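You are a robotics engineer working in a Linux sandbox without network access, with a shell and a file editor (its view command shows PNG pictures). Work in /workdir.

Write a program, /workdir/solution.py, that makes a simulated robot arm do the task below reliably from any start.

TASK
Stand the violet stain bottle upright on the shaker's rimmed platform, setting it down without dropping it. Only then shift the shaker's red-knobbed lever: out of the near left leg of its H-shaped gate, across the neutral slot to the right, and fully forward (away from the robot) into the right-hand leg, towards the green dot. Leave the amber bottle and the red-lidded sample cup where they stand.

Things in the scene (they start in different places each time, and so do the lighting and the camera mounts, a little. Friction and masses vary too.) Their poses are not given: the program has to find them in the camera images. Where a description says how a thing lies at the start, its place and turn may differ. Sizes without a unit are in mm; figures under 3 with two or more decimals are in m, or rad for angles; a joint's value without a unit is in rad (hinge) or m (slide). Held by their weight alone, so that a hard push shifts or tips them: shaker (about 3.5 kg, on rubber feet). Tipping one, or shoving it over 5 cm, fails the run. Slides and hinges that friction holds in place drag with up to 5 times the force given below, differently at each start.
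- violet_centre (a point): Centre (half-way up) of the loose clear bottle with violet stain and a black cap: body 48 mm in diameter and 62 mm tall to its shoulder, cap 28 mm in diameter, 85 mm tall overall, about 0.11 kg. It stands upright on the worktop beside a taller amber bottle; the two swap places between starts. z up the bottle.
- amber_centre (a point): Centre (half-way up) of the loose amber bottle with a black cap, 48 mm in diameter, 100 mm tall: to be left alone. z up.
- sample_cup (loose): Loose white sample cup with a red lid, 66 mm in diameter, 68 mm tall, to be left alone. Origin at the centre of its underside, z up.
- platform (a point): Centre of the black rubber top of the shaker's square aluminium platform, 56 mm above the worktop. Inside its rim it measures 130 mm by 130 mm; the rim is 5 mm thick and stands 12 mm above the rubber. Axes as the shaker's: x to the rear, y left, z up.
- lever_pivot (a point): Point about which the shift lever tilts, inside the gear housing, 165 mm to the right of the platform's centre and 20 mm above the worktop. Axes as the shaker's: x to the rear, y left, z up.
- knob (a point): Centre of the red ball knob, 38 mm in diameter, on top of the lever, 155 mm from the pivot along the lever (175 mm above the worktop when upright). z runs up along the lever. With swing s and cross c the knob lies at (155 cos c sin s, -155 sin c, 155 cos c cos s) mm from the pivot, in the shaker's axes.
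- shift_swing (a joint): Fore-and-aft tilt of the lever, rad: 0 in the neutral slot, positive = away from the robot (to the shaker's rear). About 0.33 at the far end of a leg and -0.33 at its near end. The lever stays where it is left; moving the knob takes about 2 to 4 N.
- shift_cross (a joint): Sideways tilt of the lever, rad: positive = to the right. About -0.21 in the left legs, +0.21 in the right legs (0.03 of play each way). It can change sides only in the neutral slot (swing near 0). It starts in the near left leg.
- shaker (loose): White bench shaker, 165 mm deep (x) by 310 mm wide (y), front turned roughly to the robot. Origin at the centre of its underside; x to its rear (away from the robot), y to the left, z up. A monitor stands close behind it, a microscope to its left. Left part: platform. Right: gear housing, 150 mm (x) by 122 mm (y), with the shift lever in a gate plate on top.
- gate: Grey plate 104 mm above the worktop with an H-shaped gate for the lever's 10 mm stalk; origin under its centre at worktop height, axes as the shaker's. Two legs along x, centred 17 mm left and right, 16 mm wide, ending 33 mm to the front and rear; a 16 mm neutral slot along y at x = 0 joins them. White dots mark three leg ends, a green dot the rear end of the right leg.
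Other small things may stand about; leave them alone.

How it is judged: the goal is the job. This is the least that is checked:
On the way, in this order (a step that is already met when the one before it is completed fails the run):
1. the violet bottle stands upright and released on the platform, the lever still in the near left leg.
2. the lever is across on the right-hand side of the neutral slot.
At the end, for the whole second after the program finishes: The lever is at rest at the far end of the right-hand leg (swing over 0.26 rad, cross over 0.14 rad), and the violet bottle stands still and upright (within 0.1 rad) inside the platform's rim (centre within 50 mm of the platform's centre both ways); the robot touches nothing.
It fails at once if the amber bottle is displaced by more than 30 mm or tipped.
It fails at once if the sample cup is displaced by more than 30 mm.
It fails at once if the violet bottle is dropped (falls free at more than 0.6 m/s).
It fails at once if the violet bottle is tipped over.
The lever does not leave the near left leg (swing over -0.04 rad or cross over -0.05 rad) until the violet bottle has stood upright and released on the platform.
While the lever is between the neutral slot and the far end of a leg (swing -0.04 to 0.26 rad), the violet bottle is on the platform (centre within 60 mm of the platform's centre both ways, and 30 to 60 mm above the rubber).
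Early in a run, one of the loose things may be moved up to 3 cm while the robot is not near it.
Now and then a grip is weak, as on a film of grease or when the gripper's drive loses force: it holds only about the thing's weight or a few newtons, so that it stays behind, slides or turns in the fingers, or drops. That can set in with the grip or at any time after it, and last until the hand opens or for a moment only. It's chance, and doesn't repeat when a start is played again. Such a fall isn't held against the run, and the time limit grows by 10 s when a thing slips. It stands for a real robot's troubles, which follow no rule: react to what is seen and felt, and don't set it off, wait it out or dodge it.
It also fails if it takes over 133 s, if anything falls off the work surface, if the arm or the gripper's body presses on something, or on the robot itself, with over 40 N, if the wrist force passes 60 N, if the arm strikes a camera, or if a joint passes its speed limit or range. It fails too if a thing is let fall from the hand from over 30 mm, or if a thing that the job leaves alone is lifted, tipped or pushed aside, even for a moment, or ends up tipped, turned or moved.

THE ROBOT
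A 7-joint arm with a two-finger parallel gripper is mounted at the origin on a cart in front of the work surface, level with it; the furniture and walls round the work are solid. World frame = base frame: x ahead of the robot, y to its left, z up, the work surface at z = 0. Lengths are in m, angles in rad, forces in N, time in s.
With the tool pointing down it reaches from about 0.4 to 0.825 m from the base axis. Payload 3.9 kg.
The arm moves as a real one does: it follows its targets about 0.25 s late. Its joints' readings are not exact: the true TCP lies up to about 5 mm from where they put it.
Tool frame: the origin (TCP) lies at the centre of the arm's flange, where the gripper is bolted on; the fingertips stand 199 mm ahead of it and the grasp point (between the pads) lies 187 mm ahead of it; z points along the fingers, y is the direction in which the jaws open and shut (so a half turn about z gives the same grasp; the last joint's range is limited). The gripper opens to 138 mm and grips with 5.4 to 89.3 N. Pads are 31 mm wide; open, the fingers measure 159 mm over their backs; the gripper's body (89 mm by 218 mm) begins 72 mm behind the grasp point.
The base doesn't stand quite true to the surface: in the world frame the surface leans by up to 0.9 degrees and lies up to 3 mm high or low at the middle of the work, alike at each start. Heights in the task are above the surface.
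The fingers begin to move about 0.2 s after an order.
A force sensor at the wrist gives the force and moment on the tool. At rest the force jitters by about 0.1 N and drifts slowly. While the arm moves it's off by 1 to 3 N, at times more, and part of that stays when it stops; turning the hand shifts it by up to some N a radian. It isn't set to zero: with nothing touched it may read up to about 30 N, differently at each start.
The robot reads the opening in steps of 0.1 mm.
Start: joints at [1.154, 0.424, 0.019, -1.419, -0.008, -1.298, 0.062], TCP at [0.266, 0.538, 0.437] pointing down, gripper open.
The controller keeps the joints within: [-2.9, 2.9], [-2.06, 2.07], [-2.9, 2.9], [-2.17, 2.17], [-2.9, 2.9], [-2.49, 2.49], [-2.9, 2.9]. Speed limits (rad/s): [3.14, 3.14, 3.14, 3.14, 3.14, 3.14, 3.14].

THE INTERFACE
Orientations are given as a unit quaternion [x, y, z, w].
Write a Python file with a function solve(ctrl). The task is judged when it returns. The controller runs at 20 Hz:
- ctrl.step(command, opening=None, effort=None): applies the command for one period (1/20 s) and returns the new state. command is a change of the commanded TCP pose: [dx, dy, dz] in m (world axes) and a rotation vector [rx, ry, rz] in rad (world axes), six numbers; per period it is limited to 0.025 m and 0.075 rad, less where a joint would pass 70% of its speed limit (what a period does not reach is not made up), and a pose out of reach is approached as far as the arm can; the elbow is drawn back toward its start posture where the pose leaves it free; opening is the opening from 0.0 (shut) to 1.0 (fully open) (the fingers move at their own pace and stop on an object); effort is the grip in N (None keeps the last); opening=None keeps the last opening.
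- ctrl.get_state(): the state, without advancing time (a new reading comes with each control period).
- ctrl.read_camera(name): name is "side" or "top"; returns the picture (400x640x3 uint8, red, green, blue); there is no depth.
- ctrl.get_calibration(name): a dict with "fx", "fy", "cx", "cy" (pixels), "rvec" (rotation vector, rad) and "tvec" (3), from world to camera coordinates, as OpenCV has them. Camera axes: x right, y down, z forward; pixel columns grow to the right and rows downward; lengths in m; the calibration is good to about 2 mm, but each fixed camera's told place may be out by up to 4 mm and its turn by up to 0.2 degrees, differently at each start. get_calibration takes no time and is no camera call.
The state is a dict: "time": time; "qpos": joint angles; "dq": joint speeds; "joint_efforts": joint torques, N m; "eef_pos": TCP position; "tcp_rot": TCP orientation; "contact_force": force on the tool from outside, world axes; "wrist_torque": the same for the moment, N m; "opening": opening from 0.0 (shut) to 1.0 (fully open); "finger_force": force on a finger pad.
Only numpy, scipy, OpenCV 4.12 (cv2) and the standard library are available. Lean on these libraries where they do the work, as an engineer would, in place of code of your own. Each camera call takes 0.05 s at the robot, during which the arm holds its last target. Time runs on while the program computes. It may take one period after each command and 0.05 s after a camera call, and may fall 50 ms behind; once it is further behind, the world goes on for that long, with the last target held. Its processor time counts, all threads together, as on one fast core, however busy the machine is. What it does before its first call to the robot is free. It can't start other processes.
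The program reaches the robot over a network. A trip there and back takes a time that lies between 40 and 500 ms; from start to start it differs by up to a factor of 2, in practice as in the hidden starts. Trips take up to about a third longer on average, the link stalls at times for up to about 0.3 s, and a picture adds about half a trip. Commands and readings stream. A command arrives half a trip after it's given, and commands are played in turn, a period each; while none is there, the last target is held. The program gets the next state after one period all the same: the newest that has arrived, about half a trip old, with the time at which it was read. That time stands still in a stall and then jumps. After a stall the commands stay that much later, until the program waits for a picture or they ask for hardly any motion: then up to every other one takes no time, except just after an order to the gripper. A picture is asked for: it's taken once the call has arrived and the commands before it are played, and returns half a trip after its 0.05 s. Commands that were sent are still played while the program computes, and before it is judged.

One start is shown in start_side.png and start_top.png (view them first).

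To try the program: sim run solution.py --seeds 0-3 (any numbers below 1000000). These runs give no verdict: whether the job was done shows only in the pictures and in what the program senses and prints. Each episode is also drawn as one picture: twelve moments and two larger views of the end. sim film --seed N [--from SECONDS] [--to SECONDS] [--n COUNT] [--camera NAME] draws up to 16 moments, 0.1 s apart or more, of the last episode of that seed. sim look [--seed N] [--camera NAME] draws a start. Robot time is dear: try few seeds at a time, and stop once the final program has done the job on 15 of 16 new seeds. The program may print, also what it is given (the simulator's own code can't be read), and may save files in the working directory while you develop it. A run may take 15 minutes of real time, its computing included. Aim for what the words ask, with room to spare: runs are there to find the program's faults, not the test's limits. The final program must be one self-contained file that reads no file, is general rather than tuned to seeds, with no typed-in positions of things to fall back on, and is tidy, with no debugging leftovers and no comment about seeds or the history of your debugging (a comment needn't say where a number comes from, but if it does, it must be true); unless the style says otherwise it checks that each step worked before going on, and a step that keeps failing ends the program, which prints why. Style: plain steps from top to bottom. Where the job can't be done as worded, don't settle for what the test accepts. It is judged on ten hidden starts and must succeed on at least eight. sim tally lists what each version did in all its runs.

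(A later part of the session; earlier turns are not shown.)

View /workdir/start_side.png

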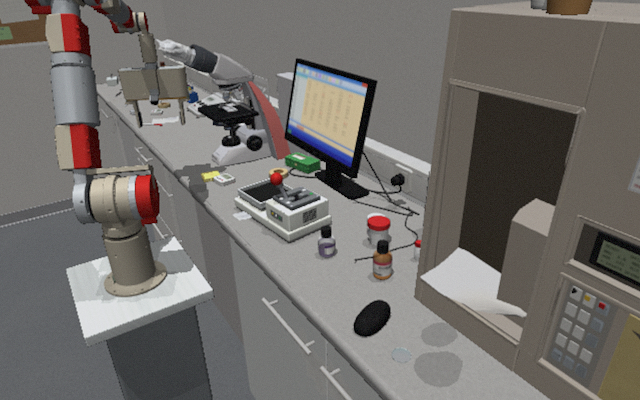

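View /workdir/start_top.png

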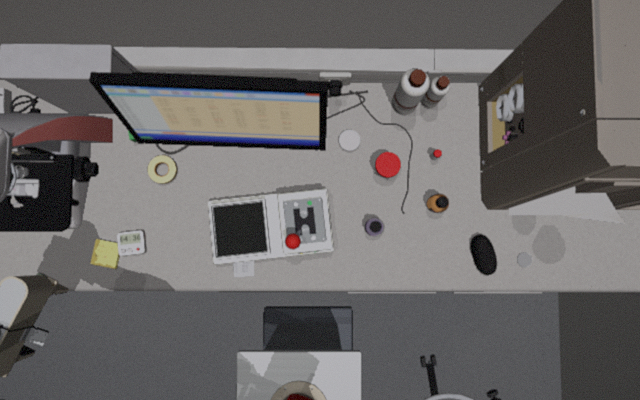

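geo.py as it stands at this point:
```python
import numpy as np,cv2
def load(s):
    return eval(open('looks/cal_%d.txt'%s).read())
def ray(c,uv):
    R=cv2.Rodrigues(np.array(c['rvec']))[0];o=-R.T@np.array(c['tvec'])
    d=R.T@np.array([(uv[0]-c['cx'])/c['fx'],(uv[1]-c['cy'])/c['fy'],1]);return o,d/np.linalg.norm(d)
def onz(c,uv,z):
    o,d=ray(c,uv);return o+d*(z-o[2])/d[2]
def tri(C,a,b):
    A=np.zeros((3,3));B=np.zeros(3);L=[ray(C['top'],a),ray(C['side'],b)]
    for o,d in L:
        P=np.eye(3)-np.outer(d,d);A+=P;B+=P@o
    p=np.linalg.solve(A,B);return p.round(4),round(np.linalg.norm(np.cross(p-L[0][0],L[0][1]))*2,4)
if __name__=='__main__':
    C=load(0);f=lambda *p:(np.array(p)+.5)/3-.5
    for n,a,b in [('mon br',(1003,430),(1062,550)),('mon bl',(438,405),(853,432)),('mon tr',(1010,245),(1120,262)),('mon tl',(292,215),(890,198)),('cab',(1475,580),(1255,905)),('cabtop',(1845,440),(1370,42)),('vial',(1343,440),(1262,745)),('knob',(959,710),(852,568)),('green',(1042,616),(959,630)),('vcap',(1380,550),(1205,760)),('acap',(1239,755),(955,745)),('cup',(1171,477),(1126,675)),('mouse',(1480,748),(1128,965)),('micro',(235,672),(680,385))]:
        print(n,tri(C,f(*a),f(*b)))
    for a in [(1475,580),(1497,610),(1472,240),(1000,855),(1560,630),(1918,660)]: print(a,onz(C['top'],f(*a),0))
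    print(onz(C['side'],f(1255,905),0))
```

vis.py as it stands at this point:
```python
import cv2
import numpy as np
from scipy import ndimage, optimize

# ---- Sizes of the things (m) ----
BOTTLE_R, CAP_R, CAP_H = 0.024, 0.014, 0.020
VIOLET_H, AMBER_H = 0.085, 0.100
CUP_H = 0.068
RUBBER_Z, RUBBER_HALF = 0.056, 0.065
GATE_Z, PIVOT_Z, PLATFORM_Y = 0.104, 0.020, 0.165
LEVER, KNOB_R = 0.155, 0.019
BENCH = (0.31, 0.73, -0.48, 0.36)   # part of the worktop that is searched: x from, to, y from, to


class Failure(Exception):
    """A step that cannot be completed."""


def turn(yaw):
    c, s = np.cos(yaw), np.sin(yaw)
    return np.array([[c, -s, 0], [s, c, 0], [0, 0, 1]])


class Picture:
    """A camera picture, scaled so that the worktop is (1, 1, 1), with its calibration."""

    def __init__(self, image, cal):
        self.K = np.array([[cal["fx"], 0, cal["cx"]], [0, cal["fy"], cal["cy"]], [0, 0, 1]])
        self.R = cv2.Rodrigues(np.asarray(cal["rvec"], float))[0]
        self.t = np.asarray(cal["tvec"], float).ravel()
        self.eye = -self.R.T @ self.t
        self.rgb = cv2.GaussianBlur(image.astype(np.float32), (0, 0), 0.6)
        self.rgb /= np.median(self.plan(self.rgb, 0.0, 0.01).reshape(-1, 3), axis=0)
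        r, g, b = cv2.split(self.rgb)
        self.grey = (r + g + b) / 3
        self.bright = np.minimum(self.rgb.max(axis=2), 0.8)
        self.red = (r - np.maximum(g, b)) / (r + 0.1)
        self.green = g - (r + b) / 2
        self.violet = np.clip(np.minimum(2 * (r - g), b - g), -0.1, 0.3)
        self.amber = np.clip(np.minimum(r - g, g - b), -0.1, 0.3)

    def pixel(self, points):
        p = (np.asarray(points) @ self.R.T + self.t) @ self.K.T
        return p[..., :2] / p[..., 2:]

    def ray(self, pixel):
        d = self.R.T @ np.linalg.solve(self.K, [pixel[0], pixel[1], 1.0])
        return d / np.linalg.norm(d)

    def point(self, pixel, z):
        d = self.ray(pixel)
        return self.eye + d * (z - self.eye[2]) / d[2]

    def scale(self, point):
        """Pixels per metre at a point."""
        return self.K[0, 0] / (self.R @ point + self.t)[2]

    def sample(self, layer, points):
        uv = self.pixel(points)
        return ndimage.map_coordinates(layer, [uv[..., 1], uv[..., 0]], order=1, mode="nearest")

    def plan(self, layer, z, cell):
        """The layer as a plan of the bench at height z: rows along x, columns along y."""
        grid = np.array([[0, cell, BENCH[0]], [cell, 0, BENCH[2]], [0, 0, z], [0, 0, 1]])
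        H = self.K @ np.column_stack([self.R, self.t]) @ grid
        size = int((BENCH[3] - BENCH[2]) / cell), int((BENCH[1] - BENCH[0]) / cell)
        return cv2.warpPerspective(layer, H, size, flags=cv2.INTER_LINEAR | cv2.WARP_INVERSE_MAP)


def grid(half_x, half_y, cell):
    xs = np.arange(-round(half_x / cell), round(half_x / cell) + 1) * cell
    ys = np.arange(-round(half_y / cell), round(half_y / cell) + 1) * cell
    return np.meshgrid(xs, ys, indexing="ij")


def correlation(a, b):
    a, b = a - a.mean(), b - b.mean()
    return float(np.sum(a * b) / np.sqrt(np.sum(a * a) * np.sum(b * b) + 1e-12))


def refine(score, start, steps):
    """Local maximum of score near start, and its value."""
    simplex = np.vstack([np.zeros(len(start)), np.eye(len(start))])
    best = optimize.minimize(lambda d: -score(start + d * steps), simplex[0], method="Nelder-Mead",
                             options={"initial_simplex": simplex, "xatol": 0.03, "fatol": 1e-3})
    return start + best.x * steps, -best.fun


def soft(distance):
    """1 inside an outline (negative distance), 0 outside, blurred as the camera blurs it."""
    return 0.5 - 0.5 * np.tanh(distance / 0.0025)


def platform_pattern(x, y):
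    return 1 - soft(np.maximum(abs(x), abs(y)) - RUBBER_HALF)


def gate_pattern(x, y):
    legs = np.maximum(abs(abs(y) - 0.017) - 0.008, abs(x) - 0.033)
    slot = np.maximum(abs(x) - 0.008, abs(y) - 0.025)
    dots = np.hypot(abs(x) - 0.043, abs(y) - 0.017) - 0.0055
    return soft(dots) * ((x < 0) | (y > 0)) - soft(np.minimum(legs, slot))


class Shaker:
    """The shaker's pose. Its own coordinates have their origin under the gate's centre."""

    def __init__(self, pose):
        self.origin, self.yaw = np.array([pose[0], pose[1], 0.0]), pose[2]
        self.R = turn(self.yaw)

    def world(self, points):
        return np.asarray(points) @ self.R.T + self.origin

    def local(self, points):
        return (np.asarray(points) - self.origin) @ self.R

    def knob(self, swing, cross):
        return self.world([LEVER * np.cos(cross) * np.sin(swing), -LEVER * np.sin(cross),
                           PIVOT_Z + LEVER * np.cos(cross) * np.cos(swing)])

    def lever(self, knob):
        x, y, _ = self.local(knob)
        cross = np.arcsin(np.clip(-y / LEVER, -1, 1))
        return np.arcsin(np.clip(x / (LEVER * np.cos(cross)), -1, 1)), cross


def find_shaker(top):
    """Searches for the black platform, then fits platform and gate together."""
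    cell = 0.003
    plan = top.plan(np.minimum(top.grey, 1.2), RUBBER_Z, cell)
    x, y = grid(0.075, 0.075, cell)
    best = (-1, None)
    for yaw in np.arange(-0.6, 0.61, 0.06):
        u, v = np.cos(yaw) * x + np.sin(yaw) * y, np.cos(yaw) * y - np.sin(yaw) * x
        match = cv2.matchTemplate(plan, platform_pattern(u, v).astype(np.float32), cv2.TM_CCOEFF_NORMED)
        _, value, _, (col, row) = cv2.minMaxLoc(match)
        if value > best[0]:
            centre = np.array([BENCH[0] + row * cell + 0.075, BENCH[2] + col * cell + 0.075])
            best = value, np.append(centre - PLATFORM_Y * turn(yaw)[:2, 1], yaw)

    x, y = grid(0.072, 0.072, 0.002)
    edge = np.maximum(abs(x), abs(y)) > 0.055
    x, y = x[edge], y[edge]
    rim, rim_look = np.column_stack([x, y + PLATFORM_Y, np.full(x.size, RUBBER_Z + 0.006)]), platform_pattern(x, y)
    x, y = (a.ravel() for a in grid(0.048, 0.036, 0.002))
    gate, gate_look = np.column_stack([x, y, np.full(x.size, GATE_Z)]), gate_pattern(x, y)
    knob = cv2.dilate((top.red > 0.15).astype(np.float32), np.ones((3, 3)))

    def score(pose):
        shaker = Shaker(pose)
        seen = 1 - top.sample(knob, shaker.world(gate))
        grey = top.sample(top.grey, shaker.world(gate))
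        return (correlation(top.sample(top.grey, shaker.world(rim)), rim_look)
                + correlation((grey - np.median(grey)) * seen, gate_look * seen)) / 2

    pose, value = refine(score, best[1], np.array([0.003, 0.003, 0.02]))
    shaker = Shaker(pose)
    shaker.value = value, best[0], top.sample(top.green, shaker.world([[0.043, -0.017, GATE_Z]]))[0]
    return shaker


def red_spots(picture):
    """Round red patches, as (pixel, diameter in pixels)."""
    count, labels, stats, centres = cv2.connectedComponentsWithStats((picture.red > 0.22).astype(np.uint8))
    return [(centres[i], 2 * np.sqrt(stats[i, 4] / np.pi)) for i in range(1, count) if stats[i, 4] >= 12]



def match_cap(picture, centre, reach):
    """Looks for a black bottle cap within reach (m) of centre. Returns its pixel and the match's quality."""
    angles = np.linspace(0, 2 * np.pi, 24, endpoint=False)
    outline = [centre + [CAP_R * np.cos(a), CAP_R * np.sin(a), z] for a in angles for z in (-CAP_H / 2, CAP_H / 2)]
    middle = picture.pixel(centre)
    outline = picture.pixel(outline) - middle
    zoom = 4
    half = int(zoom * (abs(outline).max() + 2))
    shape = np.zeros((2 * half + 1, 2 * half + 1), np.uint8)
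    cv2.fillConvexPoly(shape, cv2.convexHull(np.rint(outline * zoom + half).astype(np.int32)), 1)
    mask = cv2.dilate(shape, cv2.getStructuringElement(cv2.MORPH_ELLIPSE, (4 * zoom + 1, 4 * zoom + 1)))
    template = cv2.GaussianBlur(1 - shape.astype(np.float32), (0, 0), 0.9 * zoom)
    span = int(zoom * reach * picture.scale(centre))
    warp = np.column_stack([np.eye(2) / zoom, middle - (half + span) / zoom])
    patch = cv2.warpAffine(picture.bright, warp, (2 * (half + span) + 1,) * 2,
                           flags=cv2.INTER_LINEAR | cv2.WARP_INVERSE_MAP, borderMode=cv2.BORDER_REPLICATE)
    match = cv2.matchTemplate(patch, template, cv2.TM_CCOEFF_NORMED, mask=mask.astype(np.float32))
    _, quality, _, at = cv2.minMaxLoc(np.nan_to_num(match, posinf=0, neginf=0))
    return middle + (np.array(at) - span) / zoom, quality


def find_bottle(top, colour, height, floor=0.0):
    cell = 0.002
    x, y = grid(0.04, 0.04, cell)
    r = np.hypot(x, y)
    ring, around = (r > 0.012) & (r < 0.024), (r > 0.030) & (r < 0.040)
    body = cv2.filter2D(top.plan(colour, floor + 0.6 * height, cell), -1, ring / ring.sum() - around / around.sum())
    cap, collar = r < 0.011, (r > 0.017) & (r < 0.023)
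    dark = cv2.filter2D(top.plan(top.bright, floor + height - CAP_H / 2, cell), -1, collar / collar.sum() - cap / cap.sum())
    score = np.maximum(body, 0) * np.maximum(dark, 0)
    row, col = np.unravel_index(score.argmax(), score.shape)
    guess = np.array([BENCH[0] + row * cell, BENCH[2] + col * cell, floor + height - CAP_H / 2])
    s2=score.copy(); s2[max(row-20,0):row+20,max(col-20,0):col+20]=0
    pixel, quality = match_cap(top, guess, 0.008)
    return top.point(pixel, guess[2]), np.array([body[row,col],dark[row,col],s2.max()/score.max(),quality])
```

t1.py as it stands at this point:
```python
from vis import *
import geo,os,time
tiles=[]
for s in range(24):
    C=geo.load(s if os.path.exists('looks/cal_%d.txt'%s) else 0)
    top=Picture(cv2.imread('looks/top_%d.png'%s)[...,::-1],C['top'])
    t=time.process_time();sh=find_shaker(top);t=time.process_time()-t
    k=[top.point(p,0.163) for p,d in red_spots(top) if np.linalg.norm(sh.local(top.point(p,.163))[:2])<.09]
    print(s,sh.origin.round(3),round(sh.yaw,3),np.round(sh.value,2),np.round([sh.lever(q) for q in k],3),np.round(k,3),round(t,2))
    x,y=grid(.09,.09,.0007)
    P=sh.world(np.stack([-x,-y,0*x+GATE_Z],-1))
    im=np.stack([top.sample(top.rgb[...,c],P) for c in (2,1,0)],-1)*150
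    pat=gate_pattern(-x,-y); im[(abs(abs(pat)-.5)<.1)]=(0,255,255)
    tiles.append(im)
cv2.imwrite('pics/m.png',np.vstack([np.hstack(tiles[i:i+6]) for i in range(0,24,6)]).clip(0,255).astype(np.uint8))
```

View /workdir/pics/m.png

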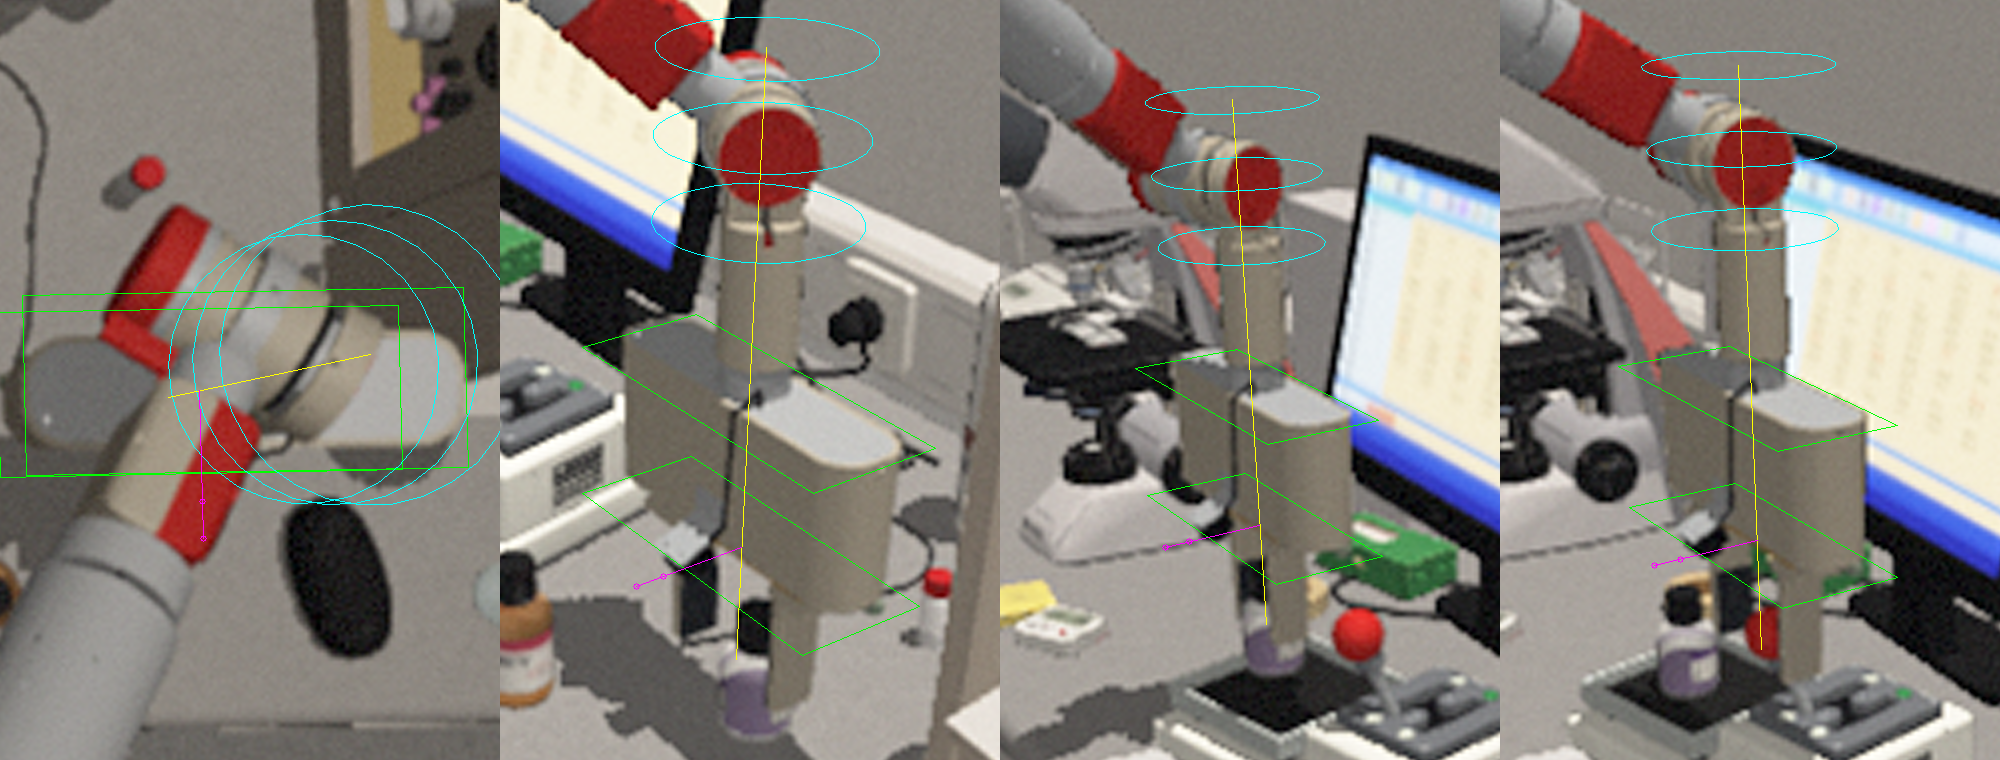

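```bash
cd /workdir; cat > fk.py <<'E'
import pickle,numpy as np
from scipy.spatial.transform import Rotation as R
from scipy.optimize import least_squares
S=[s[3] for s in pickle.load(open('data/r1.pkl','rb'))['steps']][::4]
Q=np.array([s['qpos'] for s in S]);P=np.array([s['eef_pos'] for s in S]);O=R.from_quat([s['tcp_rot'] for s in S])
def chain(Q,sg):
    r=R.identity(len(Q));L=[]
    for j in range(7):
        r=r*R.from_rotvec(np.outer(Q[:,j]*sg[j],[0,0,1] if j%2==0 else [0,1,0]));L.append(r)
    return L
import itertools
best=min(itertools.product([1,-1],repeat=7),key=lambda sg:np.std((chain(Q,sg)[-1].inv()*O).as_matrix(),0).sum())
L=chain(Q,best);off=(L[-1].inv()*O).mean();print(best,off.as_rotvec(),np.std((L[-1].inv()*O).as_matrix(),0).sum())
def A(L): return np.concatenate([np.tile(np.eye(3),(len(L[0]),1,1))]+[l.as_matrix() for l in L],2)
M=A(L).reshape(-1,24);w=np.linalg.lstsq(M,P.ravel(),rcond=1e-5)[0];print(w.reshape(-1,3).round(3),np.abs(M@w-P.ravel()).max())
for g,lean in [((.385,0,.166),0),((.385,0,.166),-.12),((.42,.04,.102),0),((.42,.04,.102),.15),((.36,-.15,.046),0),((.38,-.13,.046),0),((.36,-.29,.046),0),((.63,-.4,.046),.15),((.38,0,.27),0)]:
    r=R.from_euler('y',-lean)*R.from_euler('x',np.pi);p=np.array(g)-r.apply([0,0,.187])
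    def f(q):
        L=chain(q[None],best);return np.r_[A(L)[0]@w-p,((L[-1]*off)*r.inv()).as_rotvec()[0],1e-3*q[2]]
    print(g,lean,least_squares(f,np.array([0,.3,0,-1.8,0,-1,0])).x.round(2))
E
python3 fk.py
```

```text
(1, 1, 1, -1, 1, -1, 1) [-4.63184172e-18 -0.00000000e+00  3.14159265e+00] 6.540627923042141e-16
[[-0.     0.     0.117]
 [ 0.     0.033  0.117]
 [-0.     0.033  0.251]
 [ 0.    -0.029  0.251]
 [-0.    -0.029  0.203]
 [-0.    -0.021  0.203]
 [ 0.    -0.021  0.072]
 [-0.     0.     0.072]] 1.9984014443252818e-15
(0.385, 0, 0.166) 0 [ 0.09  0.11  0.   -2.08  0.   -0.95  0.09]
(0.385, 0, 0.166) -0.12 [ 0.08  0.18  0.   -2.    0.01 -1.08  0.07]
(0.42, 0.04, 0.102) 0 [ 0.17  0.26 -0.   -2.08 -0.   -0.79  0.17]
(0.42, 0.04, 0.102) 0.15 [ 0.2   0.19 -0.   -2.21 -0.05 -0.6   0.24]
(0.36, -0.15, 0.046) 0 [-0.31  0.32 -0.   -2.22  0.   -0.61 -0.31]
(0.38, -0.13, 0.046) 0 [-0.25  0.33  0.   -2.19  0.   -0.62 -0.25]
(0.36, -0.29, 0.046) 0 [-0.61  0.42 -0.   -2.04  0.   -0.68 -0.61]
(0.63, -0.4, 0.046) 0.15 [-0.56  0.79 -0.   -1.32  0.1  -0.91 -0.61]
(0.38, 0, 0.27) 0 [ 0.09 -0.01  0.   -1.92  0.   -1.23  0.09]
```

```bash
cd /workdir; cat > solution.py <<'E'
"""Stands the violet bottle on the shaker's platform, then shifts the lever into the far right leg.

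The top camera locates the things while the arm is out of the way. The wrist force and the finger
opening watch every contact, and each of the two jobs is checked by a fresh look and redone if need be.
Units: m, rad, N, s.
"""
from dataclasses import dataclass

import cv2
import numpy as np
from scipy import ndimage, optimize
from scipy.spatial.transform import Rotation

# The things
BOTTLE_R, CAP_R, CAP_H = 0.024, 0.014, 0.020
VIOLET_H, AMBER_H = 0.085, 0.100
CUP_R, CUP_H = 0.033, 0.068
RUBBER_Z, RUBBER_HALF = 0.056, 0.065
GATE_Z, HOUSING_HALF = 0.104, (0.075, 0.061)
PIVOT_Z, PLATFORM_Y = 0.020, 0.165
LEVER, KNOB_R = 0.155, 0.019
LEG_CROSS, END_SWING = 0.21, 0.33

# The room for working, bounded by the fixed furniture
BENCH = (0.31, 0.73, -0.48, 0.36)         # the worktop that is searched: x from, to, y from, to
RIGHT_LIMIT, REAR_LIMIT = -0.472, 0.655   # the cabinet's side; the monitor's lower edge
TURN_ROOM = ((0.40, -0.33), (0.52, 0.20))  # the hand can turn freely between these corners
PARK = np.array([0.31, 0.38, 0.26])       # out of both cameras' way
TRAVEL_Z = 0.25                           # the empty hand clears the knob
CARRY_Z = 0.205                           # the bottle clears the gate even if it hangs by its cap

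# The robot
DT = 0.05
LAG = 0.9                                 # from giving a command to reading its result, at worst
GRASP_AHEAD, WRIST_BEHIND, STROKE = 0.187, 0.331, 0.138
SHOULDER, LEAST_REACH = np.array([0, 0, 0.234]), 0.434
OPEN = 0.084
GRASP_Z = 0.046                           # grasp point above the bottle's underside
BOTTLE_GRIP, KNOB_GRIP = 12.0, 20.0
HAND = np.array([                         # boxes round the grasp point in tool axes: corner, corner
    [[-0.016, -0.053, -0.072], [0.016, 0.053, 0.012]],    # open fingers
    [[-0.032, -0.109, -0.190], [0.032, 0.109, -0.072]],   # body
    [[-0.065, -0.025, -0.110], [0.000, 0.025, -0.068]],   # camera on the body
    [[-0.050, -0.045, -0.380], [0.050, 0.045, -0.280]],   # wrist
])
UP = np.array([0.0, 0.0, 1.0])
TRIES = 4


class Failure(Exception):
    """The job cannot go on."""


class Setback(Exception):
    """A step went wrong, but can be tried again after a fresh look."""


# ---------------------------------------------------------------- Seeing

class Picture:
    """A calibrated camera picture, its colours scaled so that the worktop is (1, 1, 1)."""

    def __init__(self, ctrl, name):
        cal = ctrl.get_calibration(name)
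        self.K = np.array([[cal["fx"], 0, cal["cx"]], [0, cal["fy"], cal["cy"]], [0, 0, 1]])
        self.R = Rotation.from_rotvec(np.ravel(cal["rvec"])).as_matrix()
        self.t = np.ravel(cal["tvec"])
        rgb = cv2.GaussianBlur(ctrl.read_camera(name).astype(np.float32), (0, 0), 0.6)
        rgb /= np.median(self.plan(rgb, 0.0, 0.01).reshape(-1, 3), axis=0)
        r, g, b = cv2.split(rgb)
        self.grey = (r + g + b) / 3
        self.not_black = np.minimum(np.maximum(np.maximum(r, g), b), 0.8)
        self.red = (r - np.maximum(g, b)) / (r + 0.1)
        self.violet = np.clip(np.minimum(2 * (r - g), b - g), -0.1, 0.3)
        self.amber = np.clip(np.minimum(r - g, g - b), -0.1, 0.3)

    def pixel(self, points):
        p = (np.asarray(points) @ self.R.T + self.t) @ self.K.T
        return p[..., :2] / p[..., 2:]

    def point(self, pixel, z):
        """The point at height z that is seen at this pixel."""
        eye = -self.R.T @ self.t
        ray = self.R.T @ np.linalg.solve(self.K, [pixel[0], pixel[1], 1.0])
        return eye + ray * (z - eye[2]) / ray[2]

    def scale(self, point):
        """Pixels per metre at a point."""
        return self.K[0, 0] / (self.R @ point + self.t)[2]

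    def sample(self, layer, points):
        uv = self.pixel(points)
        return ndimage.map_coordinates(layer, [uv[..., 1], uv[..., 0]], order=1, mode="nearest")

    def plan(self, layer, z, cell):
        """The layer as a plan of the bench at height z: rows along x, columns along y."""
        cells = np.array([[0, cell, BENCH[0]], [cell, 0, BENCH[2]], [0, 0, z], [0, 0, 1]])
        size = int((BENCH[3] - BENCH[2]) / cell), int((BENCH[1] - BENCH[0]) / cell)
        return cv2.warpPerspective(layer, self.K @ np.column_stack([self.R, self.t]) @ cells, size,
                                   flags=cv2.INTER_LINEAR | cv2.WARP_INVERSE_MAP)


class Shaker:
    """The shaker's pose. Its own coordinates start on the worktop under the gate's centre."""

    def __init__(self, x, y, yaw):
        self.origin = np.array([x, y, 0.0])
        self.rot = Rotation.from_euler("z", yaw)

    def world(self, points):
        return self.rot.apply(points) + self.origin

    def local(self, points):
        return self.rot.inv().apply(points - self.origin)

    def lever_rot(self, lever):
        swing, cross = lever
        return self.rot * Rotation.from_euler("xy", [cross, swing])

    def knob(self, lever):
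        return self.origin + PIVOT_Z * UP + self.lever_rot(lever).apply(LEVER * UP)

    def lever(self, knob):
        """(swing, cross) for the knob's place in plan."""
        x, y, _ = self.local(knob) / LEVER
        cross = np.arcsin(-y)
        return np.array([np.arcsin(x / np.cos(cross)), cross])

    def off_platform(self, point):
        """Distance from the platform's centre, the larger of the two ways."""
        return abs(self.local(point)[:2] - [0, PLATFORM_Y]).max()


@dataclass
class Scene:
    shaker: Shaker
    lever: np.ndarray     # swing, cross
    violet: np.ndarray    # centre of the bottle's underside
    amber: np.ndarray
    lids: list            # (centre, radius) of the red lids: the sample cup's and any smaller one


def grid(half_x, half_y, cell):
    xs, ys = (np.arange(-round(half / cell), round(half / cell) + 1) * cell for half in (half_x, half_y))
    return np.meshgrid(xs, ys, indexing="ij")


def circle(centre, radius):
    angles = np.linspace(0, 2 * np.pi, 24, endpoint=False)
    return centre + radius * np.column_stack([np.cos(angles), np.sin(angles), 0 * angles])


def inside(distance):
    """1 within an outline (negative distance) and 0 beyond it, blurred as the camera blurs it."""
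    return 0.5 - 0.5 * np.tanh(distance / 0.0025)


def platform_pattern(x, y):
    return 1 - inside(np.maximum(abs(x), abs(y)) - RUBBER_HALF)


def gate_pattern(x, y):
    legs = np.maximum(abs(abs(y) - 0.017) - 0.008, abs(x) - 0.033)
    slot = np.maximum(abs(x) - 0.008, abs(y) - 0.025)
    white_dots = inside(np.hypot(abs(x) - 0.043, abs(y) - 0.017) - 0.0055) * ((x < 0) | (y > 0))
    return white_dots - inside(np.minimum(legs, slot))


def find_shaker(top):
    """Searches for the black platform, then fits platform and gate together. None if they don't show."""
    cell, half = 0.003, 0.075
    plan = top.plan(np.minimum(top.grey, 1.2), RUBBER_Z, cell)
    x, y = grid(half, half, cell)
    guesses = []
    for yaw in np.arange(-0.6, 0.61, 0.06):
        c, s = np.cos(yaw), np.sin(yaw)
        template = platform_pattern(c * x + s * y, c * y - s * x).astype(np.float32)
        _, match, _, (col, row) = cv2.minMaxLoc(cv2.matchTemplate(plan, template, cv2.TM_CCOEFF_NORMED))
        guesses.append((match, BENCH[0] + row * cell + half + PLATFORM_Y * s,
                        BENCH[2] + col * cell + half - PLATFORM_Y * c, yaw))
    guess = np.array(max(guesses)[1:])

    x, y = grid(0.072, 0.072, 0.002)
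    edge = np.maximum(abs(x), abs(y)) > 0.055
    x, y = x[edge], y[edge]
    rim, rim_look = np.column_stack([x, y + PLATFORM_Y, 0 * x + RUBBER_Z + 0.006]), platform_pattern(x, y)
    x, y = (a.ravel() for a in grid(0.048, 0.036, 0.002))
    gate, gate_look = np.column_stack([x, y, 0 * x + GATE_Z]), gate_pattern(x, y)
    not_knob = cv2.erode((top.red < 0.15).astype(np.float32), np.ones((3, 3)))

    def matches(pose):
        shaker = Shaker(*pose)
        shown, grey = top.sample(not_knob, shaker.world(gate)), top.sample(top.grey, shaker.world(gate))
        with np.errstate(invalid="ignore", divide="ignore"):
            return np.nan_to_num([np.corrcoef(top.sample(top.grey, shaker.world(rim)), rim_look)[0, 1],
                                  np.corrcoef((grey - np.median(grey)) * shown, gate_look * shown)[0, 1]])

    simplex = np.vstack([guess, guess + np.diag([0.003, 0.003, 0.02])])
    pose = optimize.minimize(lambda p: -matches(p).sum(), guess, method="Nelder-Mead",
                             options={"initial_simplex": simplex, "xatol": 2e-4, "fatol": 1e-3}).x
    return Shaker(*pose) if matches(pose).min() > 0.65 else None


def red_spots(top, z):
    """The red patches on the bench as (centre, radius), taking them to be at height z."""
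    _, _, stats, pixels = cv2.connectedComponentsWithStats((top.red > 0.22).astype(np.uint8))
    spots = []
    for pixel, area in zip(pixels[1:], stats[1:, cv2.CC_STAT_AREA]):
        centre = top.point(pixel, z)
        if area >= 20 and BENCH[0] < centre[0] < BENCH[1] + CUP_R and BENCH[2] < centre[1] < BENCH[3]:
            spots.append((centre, np.sqrt(area / np.pi) / top.scale(centre)))
    return spots


def find_lever(top, shaker):
    """The lever's (swing, cross), or None if the knob doesn't show."""
    for centre, radius in red_spots(top, PIVOT_Z + LEVER):
        if np.linalg.norm(shaker.local(centre)[:2]) < 0.085 and abs(radius - KNOB_R) < 0.004:
            height = shaker.knob(shaker.lever(centre))[2]
            return shaker.lever(top.point(top.pixel(centre), height))
    return None


def match_cap(picture, foot, height, reach):
    """Looks for the black cap of a bottle standing within reach of foot. Returns where it stands, or None."""
    zoom = 4
    centre = foot + (height - CAP_H / 2) * UP
    middle = picture.pixel(centre)
    outline = picture.pixel(np.vstack([circle(centre + end * CAP_H / 2 * UP, CAP_R) for end in (-1, 1)])) - middle
    half = int(zoom * (abs(outline).max() + 2))
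    shape = np.zeros((2 * half + 1, 2 * half + 1), np.float32)
    cv2.fillConvexPoly(shape, cv2.convexHull(np.rint(outline * zoom + half).astype(np.int32)), 1)
    mask = cv2.dilate(shape, cv2.getStructuringElement(cv2.MORPH_ELLIPSE, (4 * zoom + 1, 4 * zoom + 1)))
    template = cv2.GaussianBlur(1 - shape, (0, 0), 0.9 * zoom)
    span = int(zoom * reach * picture.scale(centre))
    warp = np.column_stack([np.eye(2) / zoom, middle - (half + span) / zoom])
    patch = cv2.warpAffine(picture.not_black, warp, (2 * (half + span) + 1,) * 2,
                           flags=cv2.INTER_LINEAR | cv2.WARP_INVERSE_MAP)
    match = cv2.matchTemplate(patch, template, cv2.TM_CCOEFF_NORMED, mask=mask)
    _, quality, _, at = cv2.minMaxLoc(np.nan_to_num(match, posinf=0, neginf=0))
    if quality < 0.8:
        return None
    return picture.point(middle + (np.array(at) - span) / zoom, centre[2]) - (height - CAP_H / 2) * UP


def find_bottle(top, colour, height, shaker):
    """The foot of an upright bottle, which shows as a black cap in a coloured ring; None if there is none."""
    cell = 0.002
    r = np.hypot(*grid(0.04, 0.04, cell))

    def contrast(layer, z, more, less):
        return np.maximum(cv2.filter2D(top.plan(layer, z, cell), -1, more / more.sum() - less / less.sum()), 0)

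    cap_z = height - CAP_H / 2
    score = (contrast(colour, 0.6 * height, (r > 0.012) & (r < 0.024), (r > 0.030) & (r < 0.040))
             * contrast(top.not_black, cap_z, (r > 0.017) & (r < 0.023), r < 0.011))
    if score.max() < 0.006:
        return None
    row, col = np.unravel_index(score.argmax(), score.shape)
    pixel = top.pixel([BENCH[0] + row * cell, BENCH[2] + col * cell, cap_z])
    floor = 0.0
    if shaker.off_platform(top.point(pixel, RUBBER_Z + cap_z)) < RUBBER_HALF:
        floor = RUBBER_Z
    elif (abs(shaker.local(top.point(pixel, GATE_Z + cap_z))[:2]) < HOUSING_HALF).all():
        floor = GATE_Z
    return match_cap(top, top.point(pixel, floor + cap_z) - cap_z * UP, height, 0.008)


def survey(ctrl):
    """Finds everything in the top picture. The arm must be out of the way."""
    for _ in range(TRIES):
        top = Picture(ctrl, "top")
        shaker = find_shaker(top)
        if shaker is None:
            missing = "the shaker"
            continue
        found = {"the lever's knob": find_lever(top, shaker),
                 "an upright violet bottle": find_bottle(top, top.violet, VIOLET_H, shaker),
                 "an upright amber bottle": find_bottle(top, top.amber, AMBER_H, shaker)}
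        missing = " or ".join(name for name, place in found.items() if place is None)
        if not missing:
            lever, violet, amber = found.values()
            lids = [(centre, radius) for centre, radius in red_spots(top, CUP_H)
                    if min(apart(centre, amber), apart(centre, shaker.knob(lever))) > 0.04]
            return Scene(shaker, lever, violet, amber, lids)
    raise Failure(f"cannot see {missing}")


def apart(a, b):
    """Distance in plan."""
    return np.linalg.norm((a - b)[:2])


def bottles_from_side(ctrl, scene):
    """Where the side camera puts the two bottles (None if hidden). It sees them under the hovering hand."""
    side = Picture(ctrl, "side")
    return [match_cap(side, scene.violet, VIOLET_H, 0.02), match_cap(side, scene.amber, AMBER_H, 0.02)]


def check_nothing_moved(ctrl, scene, bottles_before):
    """Sets the pick back if the violet bottle or a thing beside it is no longer where it was found."""
    for foot, before, now in zip((scene.violet, scene.amber), bottles_before, bottles_from_side(ctrl, scene)):
        if before is not None and apart(foot, scene.violet) < 0.15 and (now is None or apart(now, before) > 0.004):
            raise Setback("a bottle has moved")
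    top = Picture(ctrl, "top")
    shaker = find_shaker(top)
    if shaker is not None and apart(shaker.origin, scene.shaker.origin) > 0.005:
        raise Setback("the shaker has moved")
    for centre, radius in red_spots(top, CUP_H):
        for lid, lid_radius in scene.lids:
            if apart(lid, scene.violet) < 0.15 and abs(radius - lid_radius) < 0.002 and 0.006 < apart(centre, lid) < 0.04:
                raise Setback("a red-lidded thing has moved")


# ---------------------------------------------------------------- Planning

def hand_rot(yaw=0.0, lean=0.0):
    """Hand pointing down. At yaw 0 the jaws lie along y, and a positive lean brings the wrist towards the robot."""
    return Rotation.from_euler("xyz", [np.pi, -lean, yaw])


def obstacles(scene):
    """Points on everything that the hand must keep clear of."""
    def cylinder(centre, radius, top):
        return [circle(np.append(centre[:2], z), share * radius)
                for z in np.linspace(0.02, top, 5) for share in (0.5, 1.0)]

    points = cylinder(scene.amber, BOTTLE_R, AMBER_H - CAP_H) + cylinder(scene.amber, CAP_R, AMBER_H)
    for centre, radius in scene.lids:
        points += cylinder(centre, radius, CUP_H)
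    points += cylinder(scene.shaker.knob(scene.lever), KNOB_R, PIVOT_Z + LEVER + KNOB_R)
    x, y = (a.ravel() for a in grid(*HOUSING_HALF, 0.0125))
    points += [scene.shaker.world(np.column_stack([x, y, 0 * x + z])) for z in (0.04, 0.07, GATE_Z)]
    along, z = (a.ravel() for a in np.meshgrid(np.arange(0, 0.4, 0.015), np.arange(0, 0.6, 0.03)))
    points.append(np.column_stack([0.52 + along, 0 * z + RIGHT_LIMIT, z]))
    monitor = np.column_stack([REAR_LIMIT + 0.24 * (z - 0.14), along - 0.07, z])
    points.append(monitor[(z > 0.11) & (z < 0.44)])
    return np.vstack(points)


def clearance(points, place, rot):
    """The hand's least distance from the points and from the inner limit of the arm's reach."""
    local = rot.inv().apply(points - place)[:, None]
    beyond = np.maximum(HAND[:, 0] - local, local - HAND[:, 1])
    distance = np.linalg.norm(np.maximum(beyond, 0), axis=2) + np.minimum(beyond.max(axis=2), 0)
    wrist = place - rot.apply(WRIST_BEHIND * UP)
    return min(distance.min(), np.linalg.norm(wrist - SHOULDER) - LEAST_REACH + 0.005)


def set_down_spot(shaker):
    """A little left of the platform's centre, so that the hand's body stays clear of the knob."""
    return shaker.world([0, PLATFORM_Y + 0.018, RUBBER_Z])


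def plan_grasp(scene):
    """The (yaw, lean) that leaves most room at the pick and the set-down; of good ones, the plainest."""
    points = obstacles(scene)
    options = []
    for lean in (0.0, 0.08, -0.08, 0.16, -0.16):
        at_platform = clearance(points, set_down_spot(scene.shaker) + GRASP_Z * UP, hand_rot(0, lean))
        for yaw in np.arange(-2.0, 1.61, 0.1):
            room = clearance(points, scene.violet + GRASP_Z * UP, hand_rot(yaw, lean))
            merit = min(room, 0.028) + min(at_platform, 0.012) - 0.003 * abs(yaw) - 0.04 * abs(lean)
            options.append((merit, min(room, at_platform), yaw, lean))
    _, room, yaw, lean = max(options)
    if room < 0.002:
        raise Failure("there is no room for the hand round the violet bottle")
    return yaw, lean


def turning_place(near, z):
    return np.append(np.clip(near[:2], *TURN_ROOM), z)


def knob_hand_rot(shaker, lever):
    """The hand rolls with the lever, so that the ball only spins about the line between the pads.

    The jaws end up parallel to the monitor. The hand leans away from the monitor on a far shaker
    and away from the robot on a near one."""
    last_jaws = np.array([0, -np.cos(LEG_CROSS), -np.sin(LEG_CROSS)])
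    jaws = (shaker.lever_rot(lever) * shaker.lever_rot((END_SWING, LEG_CROSS)).inv()).apply(last_jaws)
    lean = np.clip(1.5 * (shaker.origin[0] - 0.5), -0.12, 0.12)
    return Rotation.align_vectors([jaws, [lean, 0, -1]], [[0, 1, 0], UP], weights=[np.inf, 1])[0]


# ---------------------------------------------------------------- Moving

class Arm:
    """Moves the grasp point. The command is the wanted pose (place, rot) plus a correction, trim."""

    def __init__(self, ctrl):
        self.ctrl = ctrl
        self.state = ctrl.get_state()
        self.sent = self.state["eef_pos"], Rotation.from_quat(self.state["tcp_rot"])
        self.place, self.rot, self.trim = self.measured(), self.sent[1], np.zeros(3)

    def measured(self):
        return self.state["eef_pos"] + Rotation.from_quat(self.state["tcp_rot"]).apply(GRASP_AHEAD * UP)

    def gap(self):
        return self.state["opening"] * STROKE

    def force(self):
        return np.array(self.state["contact_force"])

    def step(self, watch=None, **fingers):
        """One control period. watch is called with each new reading and may raise a Setback."""
        flange = self.place + self.trim - self.rot.apply(GRASP_AHEAD * UP)
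        change = np.append(flange - self.sent[0], (self.rot * self.sent[1].inv()).as_rotvec())
        self.state = self.ctrl.step(change, **fingers)
        self.sent = flange, self.rot
        if watch:
            watch()

    def move(self, place, rot=None, speed=0.35, watch=None):
        """A straight move that starts and stops smoothly; speed is its peak."""
        start, start_rot = self.place, self.rot
        turn = np.zeros(3) if rot is None else (rot * start_rot.inv()).as_rotvec()
        distance = np.linalg.norm(place - start)
        seconds = max(np.pi / 2 * max(distance / speed, np.linalg.norm(turn) / 1.1), 2 * np.sqrt(distance))
        for u in 0.5 - 0.5 * np.cos(np.linspace(0, np.pi, int(seconds / DT) + 2)[1:]):
            self.place, self.rot = start + u * (place - start), Rotation.from_rotvec(u * turn) * start_rot
            self.step(watch)

    def rest(self, watch=None):
        """Waits until the commands given have been played and arm and fingers are still."""
        readings = {}
        for period in range(round(3.0 / DT)):
            self.step(watch)
            readings[self.state["time"]] = np.append(self.measured(), self.gap())
            latest = list(readings.values())[-4:]
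            if period * DT >= LAG and max(readings) - min(readings) > LAG - 0.2 and np.ptp(latest, axis=0).max() < 0.0006:
                return

    def settle(self, watch=None):
        """Comes to rest and trims away what error is left."""
        for _ in range(TRIES):
            self.rest(watch)
            error = self.place - self.measured()
            if np.linalg.norm(error) < 0.003:
                return
            if np.linalg.norm(error) > 0.025:
                break
            self.trim = self.trim + error
        raise Setback("the hand did not get to its target")

    def close(self, effort):
        self.step(opening=0.0, effort=effort)
        self.rest()
        return self.gap()

    def release(self):
        self.step(opening=OPEN / STROKE)
        self.rest()

    def bump_watch(self, limit=12.0):
        """A watch that sets the step back when the force changes by more than limit."""
        calm = self.force()

        def watch():
            if np.linalg.norm(self.force() - calm) > limit:
                self.place = self.measured()
                raise Setback("the hand ran into something")
        return watch


def park(arm):
    """Lifts the empty hand straight up and takes it out of the cameras' way."""
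    arm.step(opening=OPEN / STROKE)
    arm.move(np.append(arm.place[:2], TRAVEL_Z), speed=0.2)
    arm.move(turning_place(arm.place, TRAVEL_Z))
    arm.move(turning_place(PARK, TRAVEL_Z), hand_rot(), speed=0.45)
    arm.move(PARK, speed=0.45)


# ---------------------------------------------------------------- The bottle

def grasp_bottle(arm, scene, yaw, lean):
    bottles = bottles_from_side(arm.ctrl, scene)
    arm.step(opening=OPEN / STROKE)
    arm.move(turning_place(PARK, TRAVEL_Z), hand_rot(), speed=0.45)
    arm.move(turning_place(scene.violet, TRAVEL_Z), hand_rot(yaw, lean), speed=0.45)
    arm.move(scene.violet + TRAVEL_Z * UP)
    arm.move(scene.violet + (GRASP_Z + 0.11) * UP, speed=0.2)
    arm.settle()
    check_nothing_moved(arm.ctrl, scene, bottles)
    watch = arm.bump_watch()
    arm.move(scene.violet + GRASP_Z * UP, speed=0.08, watch=watch)
    arm.settle(watch)
    if abs(arm.close(BOTTLE_GRIP) - 2 * BOTTLE_R) > 0.005:
        arm.release()
        raise Setback("the fingers did not close on the bottle's body")


def set_down(arm, floor):
    """Lowers the bottle until it stands on the floor height, however far it has slid, and lets go."""
    expected = floor + GRASP_Z
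    most_slid = 0.030 if arm.gap() > 2 * BOTTLE_R - 0.005 else 0.055
    arm.move(np.append(arm.place[:2], min(arm.place[2], expected + most_slid)), speed=0.15)
    arm.rest()
    hanging = arm.force()[2]
    while arm.place[2] > expected - 0.010 and arm.gap() > CAP_R:
        speed = 0.015 if arm.place[2] > expected + 0.006 else 0.004
        arm.place = arm.place - speed * DT * UP
        arm.step()
        if arm.force()[2] - hanging > 2.0:
            arm.rest()
            if arm.force()[2] - hanging > 2.0:
                break
    else:
        arm.rest()
    arm.move(np.append(arm.place[:2], arm.measured()[2] - 0.001))
    arm.release()


def lift_bottle(arm, scene):
    """Lifts a little at first: a bottle that slides shows as the fingers close over its shoulder."""
    held = arm.gap()
    arm.move(arm.place + 0.035 * UP, speed=0.05)
    arm.rest()
    if arm.gap() < held - 0.002:
        set_down(arm, scene.violet[2])
        raise Setback("the bottle slid in the fingers")
    arm.move(np.append(arm.place[:2], CARRY_Z), speed=0.2)


def carry_bottle(arm, scene, lean):
    """Takes the bottle across the gate, behind the knob, to above the platform."""
    def still_held():
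        if arm.gap() < CAP_R:
            raise Setback("the bottle slipped out of the fingers")

    shaker = find_shaker(Picture(arm.ctrl, "top")) or scene.shaker
    if shaker.local(arm.place)[1] < 0:
        arm.move(turning_place(arm.place, CARRY_Z), watch=still_held)
        arm.move(arm.place, hand_rot(0, lean), watch=still_held)
        behind_knob = LEVER * np.sin(scene.lever[0]) + KNOB_R + BOTTLE_R + 0.025
        arm.move(shaker.world([behind_knob, -0.03, CARRY_Z]), speed=0.25, watch=still_held)
        arm.move(shaker.world([behind_knob, 0.08, CARRY_Z]), speed=0.25, watch=still_held)
    arm.move(np.append(set_down_spot(shaker)[:2], CARRY_Z), hand_rot(0, lean), speed=0.25, watch=still_held)


def move_bottle(arm, scene):
    yaw, lean = plan_grasp(scene)
    grasp_bottle(arm, scene, yaw, lean)
    lift_bottle(arm, scene)
    carry_bottle(arm, scene, lean)
    set_down(arm, RUBBER_Z)


def bottle_placed(scene):
    return scene.shaker.off_platform(scene.violet) < RUBBER_HALF - BOTTLE_R + 0.002


# ---------------------------------------------------------------- The lever

def grasp_knob(arm, scene):
    knob = scene.shaker.knob(scene.lever)
    arm.move(np.append(knob[:2], TRAVEL_Z), knob_hand_rot(scene.shaker, scene.lever), speed=0.45)
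    arm.rest()
    watch = arm.bump_watch()
    arm.move(knob, speed=0.08, watch=watch)
    arm.settle(watch)


def lead_lever(arm, shaker, start, goal, watch, to_stop=False):
    """Leads the knob along one straight of the gate.

    The arm yields to the lever's drag, so the command is pushed on until the hand has arrived;
    with to_stop, until it has arrived or the lever will go no further."""
    way = (shaker.knob(goal) - shaker.knob(start)) * [1, 1, 0]
    length = np.linalg.norm(way)
    way /= length
    for u in 0.5 - 0.5 * np.cos(np.linspace(0, np.pi, int((0.5 + length / 0.035) / DT) + 2)[1:]):
        lever = start + u * (goal - start)
        arm.place, arm.rot = shaker.knob(lever), knob_hand_rot(shaker, lever)
        arm.step(watch)
    pushed, short_before = 0.0, np.inf
    for _ in range(TRIES + 1):
        arm.rest(watch)
        short = (arm.place - arm.measured()) @ way
        print("   lead", goal, round(short * 1000, 1), ((arm.place - arm.measured()) * 1000).round(1), watch().round(1))
        if short < 0.002 or (to_stop and short < 0.012 and short > short_before - 0.001):
            break
        push = min(short, 0.015)
        arm.move(arm.place + push * way, speed=0.04, watch=watch)
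        pushed, short_before = pushed + push, short
        arm.place, arm.trim = arm.place - push * way, arm.trim + push * way
    else:
        raise Setback("the lever is stuck")
    arm.trim = arm.trim - pushed * way


def shift_lever(arm, scene):
    swing, cross = scene.lever
    route = [(swing, cross), (END_SWING + 0.015, LEG_CROSS)]
    if cross < LEG_CROSS - 0.04 and not (cross > 0 and swing > 0.1):
        route[1:1] = [(0.0, cross), (0.0, LEG_CROSS + 0.01)]
    grasp_knob(arm, scene)
    free_force, free_trim = arm.force(), arm.trim
    held = arm.close(KNOB_GRIP)

    def watch():
        """Gives way up and down, where the arm is stiff, and checks the hold on the knob."""
        force = arm.force() - free_force
        arm.trim = arm.trim + 0.00012 * DT * force[2] * UP
        if abs(arm.gap() - held) > 0.004:
            raise Setback("the knob slipped in the fingers")
        if np.linalg.norm(force[:2]) > 24 or abs(force[2]) > 35:
            raise Setback("the lever is jammed")
        return force

    try:
        if abs(held - 2 * KNOB_R) > 0.004:
            raise Setback("the fingers did not close on the knob")
        for start, goal in zip(route, route[1:]):
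            lead_lever(arm, scene.shaker, np.array(start), np.array(goal), watch, to_stop=goal is route[-1])
    finally:
        arm.trim = free_trim
        arm.move(arm.measured())
        arm.release()


def lever_shifted(scene):
    return scene.lever[0] > END_SWING - 0.035 and scene.lever[1] > LEG_CROSS - 0.05


# ---------------------------------------------------------------- The job

def repeat_until(done, action, arm, scene, what):
    """Does the action and looks again, until the look shows that it is done."""
    for _ in range(TRIES):
        try:
            action(arm, scene)
        except Setback as setback:
            print(f"{arm.state['time']:.0f} s: {setback}")
        park(arm)
        scene = survey(arm.ctrl)
        if done(scene):
            return scene
    raise Failure(f"{what} after {TRIES} tries")


def solve(ctrl):
    try:
        scene = survey(ctrl)
        arm = Arm(ctrl)

        scene = repeat_until(bottle_placed, move_bottle, arm, scene, "the bottle is not on the platform")
        print(f"{arm.state['time']:.0f} s: the bottle stands on the platform")

        scene = repeat_until(lever_shifted, shift_lever, arm, scene, "the lever is not in the far right leg")
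        if not bottle_placed(scene):
            raise Failure("the bottle is no longer on the platform")
        print(f"{arm.state['time']:.0f} s: done; swing {scene.lever[0]:.2f}, cross {scene.lever[1]:.2f}, "
              f"bottle {1000 * scene.shaker.off_platform(scene.violet):.0f} mm from the platform's centre")
    except Failure as failure:
        print(f"Stopped: {failure}")
E
cat > t3.py <<'E'
from solution import *
import geo,os,time,pickle
np.set_printoptions(precision=3,suppress=True,linewidth=200)
class F:
    def __init__(s,C,im): s.C=C;s.im=im
    def get_calibration(s,n): return s.C[n]
    def read_camera(s,n): return s.im[n]
if __name__=='__main__':
  for s in range(24):
    has=os.path.exists('looks/cal_%d.txt'%s)
    c=F(geo.load(s if has else 0),{n:cv2.imread('looks/%s_%d.png'%(n,s))[...,::-1] for n in ('top','side')})
    t=time.process_time();sc=survey(c);y,l=plan_grasp(sc);t=time.process_time()-t;P=obstacles(sc)
    kn=[clearance(P[(P[:,0]>.64)&(P[:,2]>.11)],sc.shaker.knob(q),knob_hand_rot(sc.shaker,q)) for q in (sc.lever,(.35,.21))]
    print(s,sc.violet,len(sc.lids),np.array([y,l,clearance(P,sc.violet+GRASP_Z*UP,hand_rot(y,l)),clearance(P,set_down_spot(sc.shaker)+GRASP_Z*UP,hand_rot(0,l))]),np.array(kn),round(t,2),[b is not None for b in bottles_from_side(c,sc)] if has else '')
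  print([knob_hand_rot(sc.shaker,q).as_euler('xyz') for q in (sc.lever,(0,-.2),(0,.2),(.33,.21))],sc.shaker.knob((.3,.2))-sc.shaker.origin)
  d=pickle.load(open('data/r1.pkl','rb'))
  for n,i,im in d['pics']:
    if n=='top':
        c=F(d['cal'],{n:im});sh=find_shaker(Picture(c,n));print(sh.origin)
        try: sc=survey(c);print(sc.violet,sc.lever,sh.local(sc.violet))
        except Failure as e: print(e)
E
python3 t3.py
```

```text
0 [ 0.567 -0.378 -0.   ] 2 [-1.1    0.     0.029  0.035] [0.09  0.125] 0.12 [True, True]
1 [ 0.509 -0.336 -0.   ] 2 [0.1   0.    0.027 0.028] [0.097 0.073] 0.11 [True, True]
2 [ 0.535 -0.326 -0.   ] 2 [0.    0.    0.037 0.027] [0.136 0.093] 0.12 
3 [ 0.581 -0.411 -0.   ] 2 [-1.5    0.08   0.031  0.024] [0.104 0.024] 0.11 [True, True]
4 [ 0.496 -0.342 -0.   ] 2 [-0.3    0.     0.026  0.024] [0.086 0.153] 0.11 
5 [ 0.389 -0.235 -0.   ] 2 [0.2   0.    0.029 0.026] [0.102 0.088] 0.1 
6 [ 0.415 -0.245 -0.   ] 2 [0.    0.    0.067 0.025] [0.12  0.088] 0.1 [True, True]
7 [ 0.606 -0.325 -0.   ] 2 [0.    0.    0.038 0.032] [0.13  0.043] 0.11 
8 [ 0.414 -0.28  -0.   ] 2 [0.    0.    0.091 0.029] [0.105 0.088] 0.11 
9 [ 0.438 -0.151 -0.   ] 2 [0.8   0.    0.029 0.029] [0.116 0.06 ] 0.11 [True, True]
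10 [ 0.576 -0.368 -0.   ] 2 [1.1   0.    0.026 0.021] [0.085 0.147] 0.11 [True, True]
11 [ 0.481 -0.195 -0.   ] 2 [0.    0.    0.054 0.032] [0.119 0.127] 0.11 
12 [ 0.534 -0.389 -0.   ] 2 [-1.4    0.     0.03   0.024] [0.129 0.097] 0.11 
13 [ 0.465 -0.307 -0.   ] 2 [-0.1    0.     0.018  0.025] [0.111 0.141] 0.11 [True, True]
14 [ 0.503 -0.346 -0.   ] 2 [-0.4    0.     0.033  0.027] [0.104 0.11 ] 0.11 [True, True]
15 [ 0.393 -0.257 -0.   ] 2 [0.    0.    0.062 0.022] [0.127 0.079] 0.1 
16 [ 0.594 -0.364 -0.   ] 2 [0.9   0.    0.016 0.026] [0.112 0.068] 0.1 [True, True]
17 [ 0.372 -0.345 -0.   ] 2 [0.    0.    0.081 0.025] [0.118 0.059] 0.11 [True, True]
18 [ 0.415 -0.249 -0.   ] 2 [0.    0.    0.076 0.024] [0.13  0.072] 0.11 
19 [ 0.407 -0.136 -0.   ] 2 [ 0.    -0.08   0.043  0.036] [0.139 0.084] 0.1 
20 [ 0.397 -0.341 -0.   ] 2 [0.    0.    0.093 0.023] [0.115 0.031] 0.1 [True, True]
21 [ 0.433 -0.233 -0.   ] 2 [0.    0.    0.083 0.025] [0.141 0.08 ] 0.1 
22 [ 0.419 -0.213 -0.   ] 2 [0.    0.    0.063 0.024] [0.114 0.072] 0.09 
23 [ 0.526 -0.388 -0.   ] 2 [-1.3    0.     0.029  0.026] [0.113 0.089] 0.1 [True, True]
[array([ 2.84 , -0.011,  0.004]), array([ 2.884, -0.011,  0.067]), array([-3.01 , -0.011,  0.056]), array([-2.932, -0.011, -0.002])] [ 0.039 -0.038  0.165]
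[ 0.511 -0.06   0.   ]
[ 0.509 -0.336 -0.   ] [-0.28  -0.207] [-0.055 -0.27  -0.   ]
[ 0.511 -0.06   0.   ]
cannot see an upright violet bottle
[ 0.511 -0.06   0.   ]
cannot see an upright violet bottle
[ 0.511 -0.06   0.   ]
[0.473 0.118 0.056] [-0.28  -0.208] [-0.003  0.182  0.056]
[ 0.511 -0.06   0.   ]
[0.473 0.118 0.056] [0.264 0.168] [-0.003  0.181  0.056]
```

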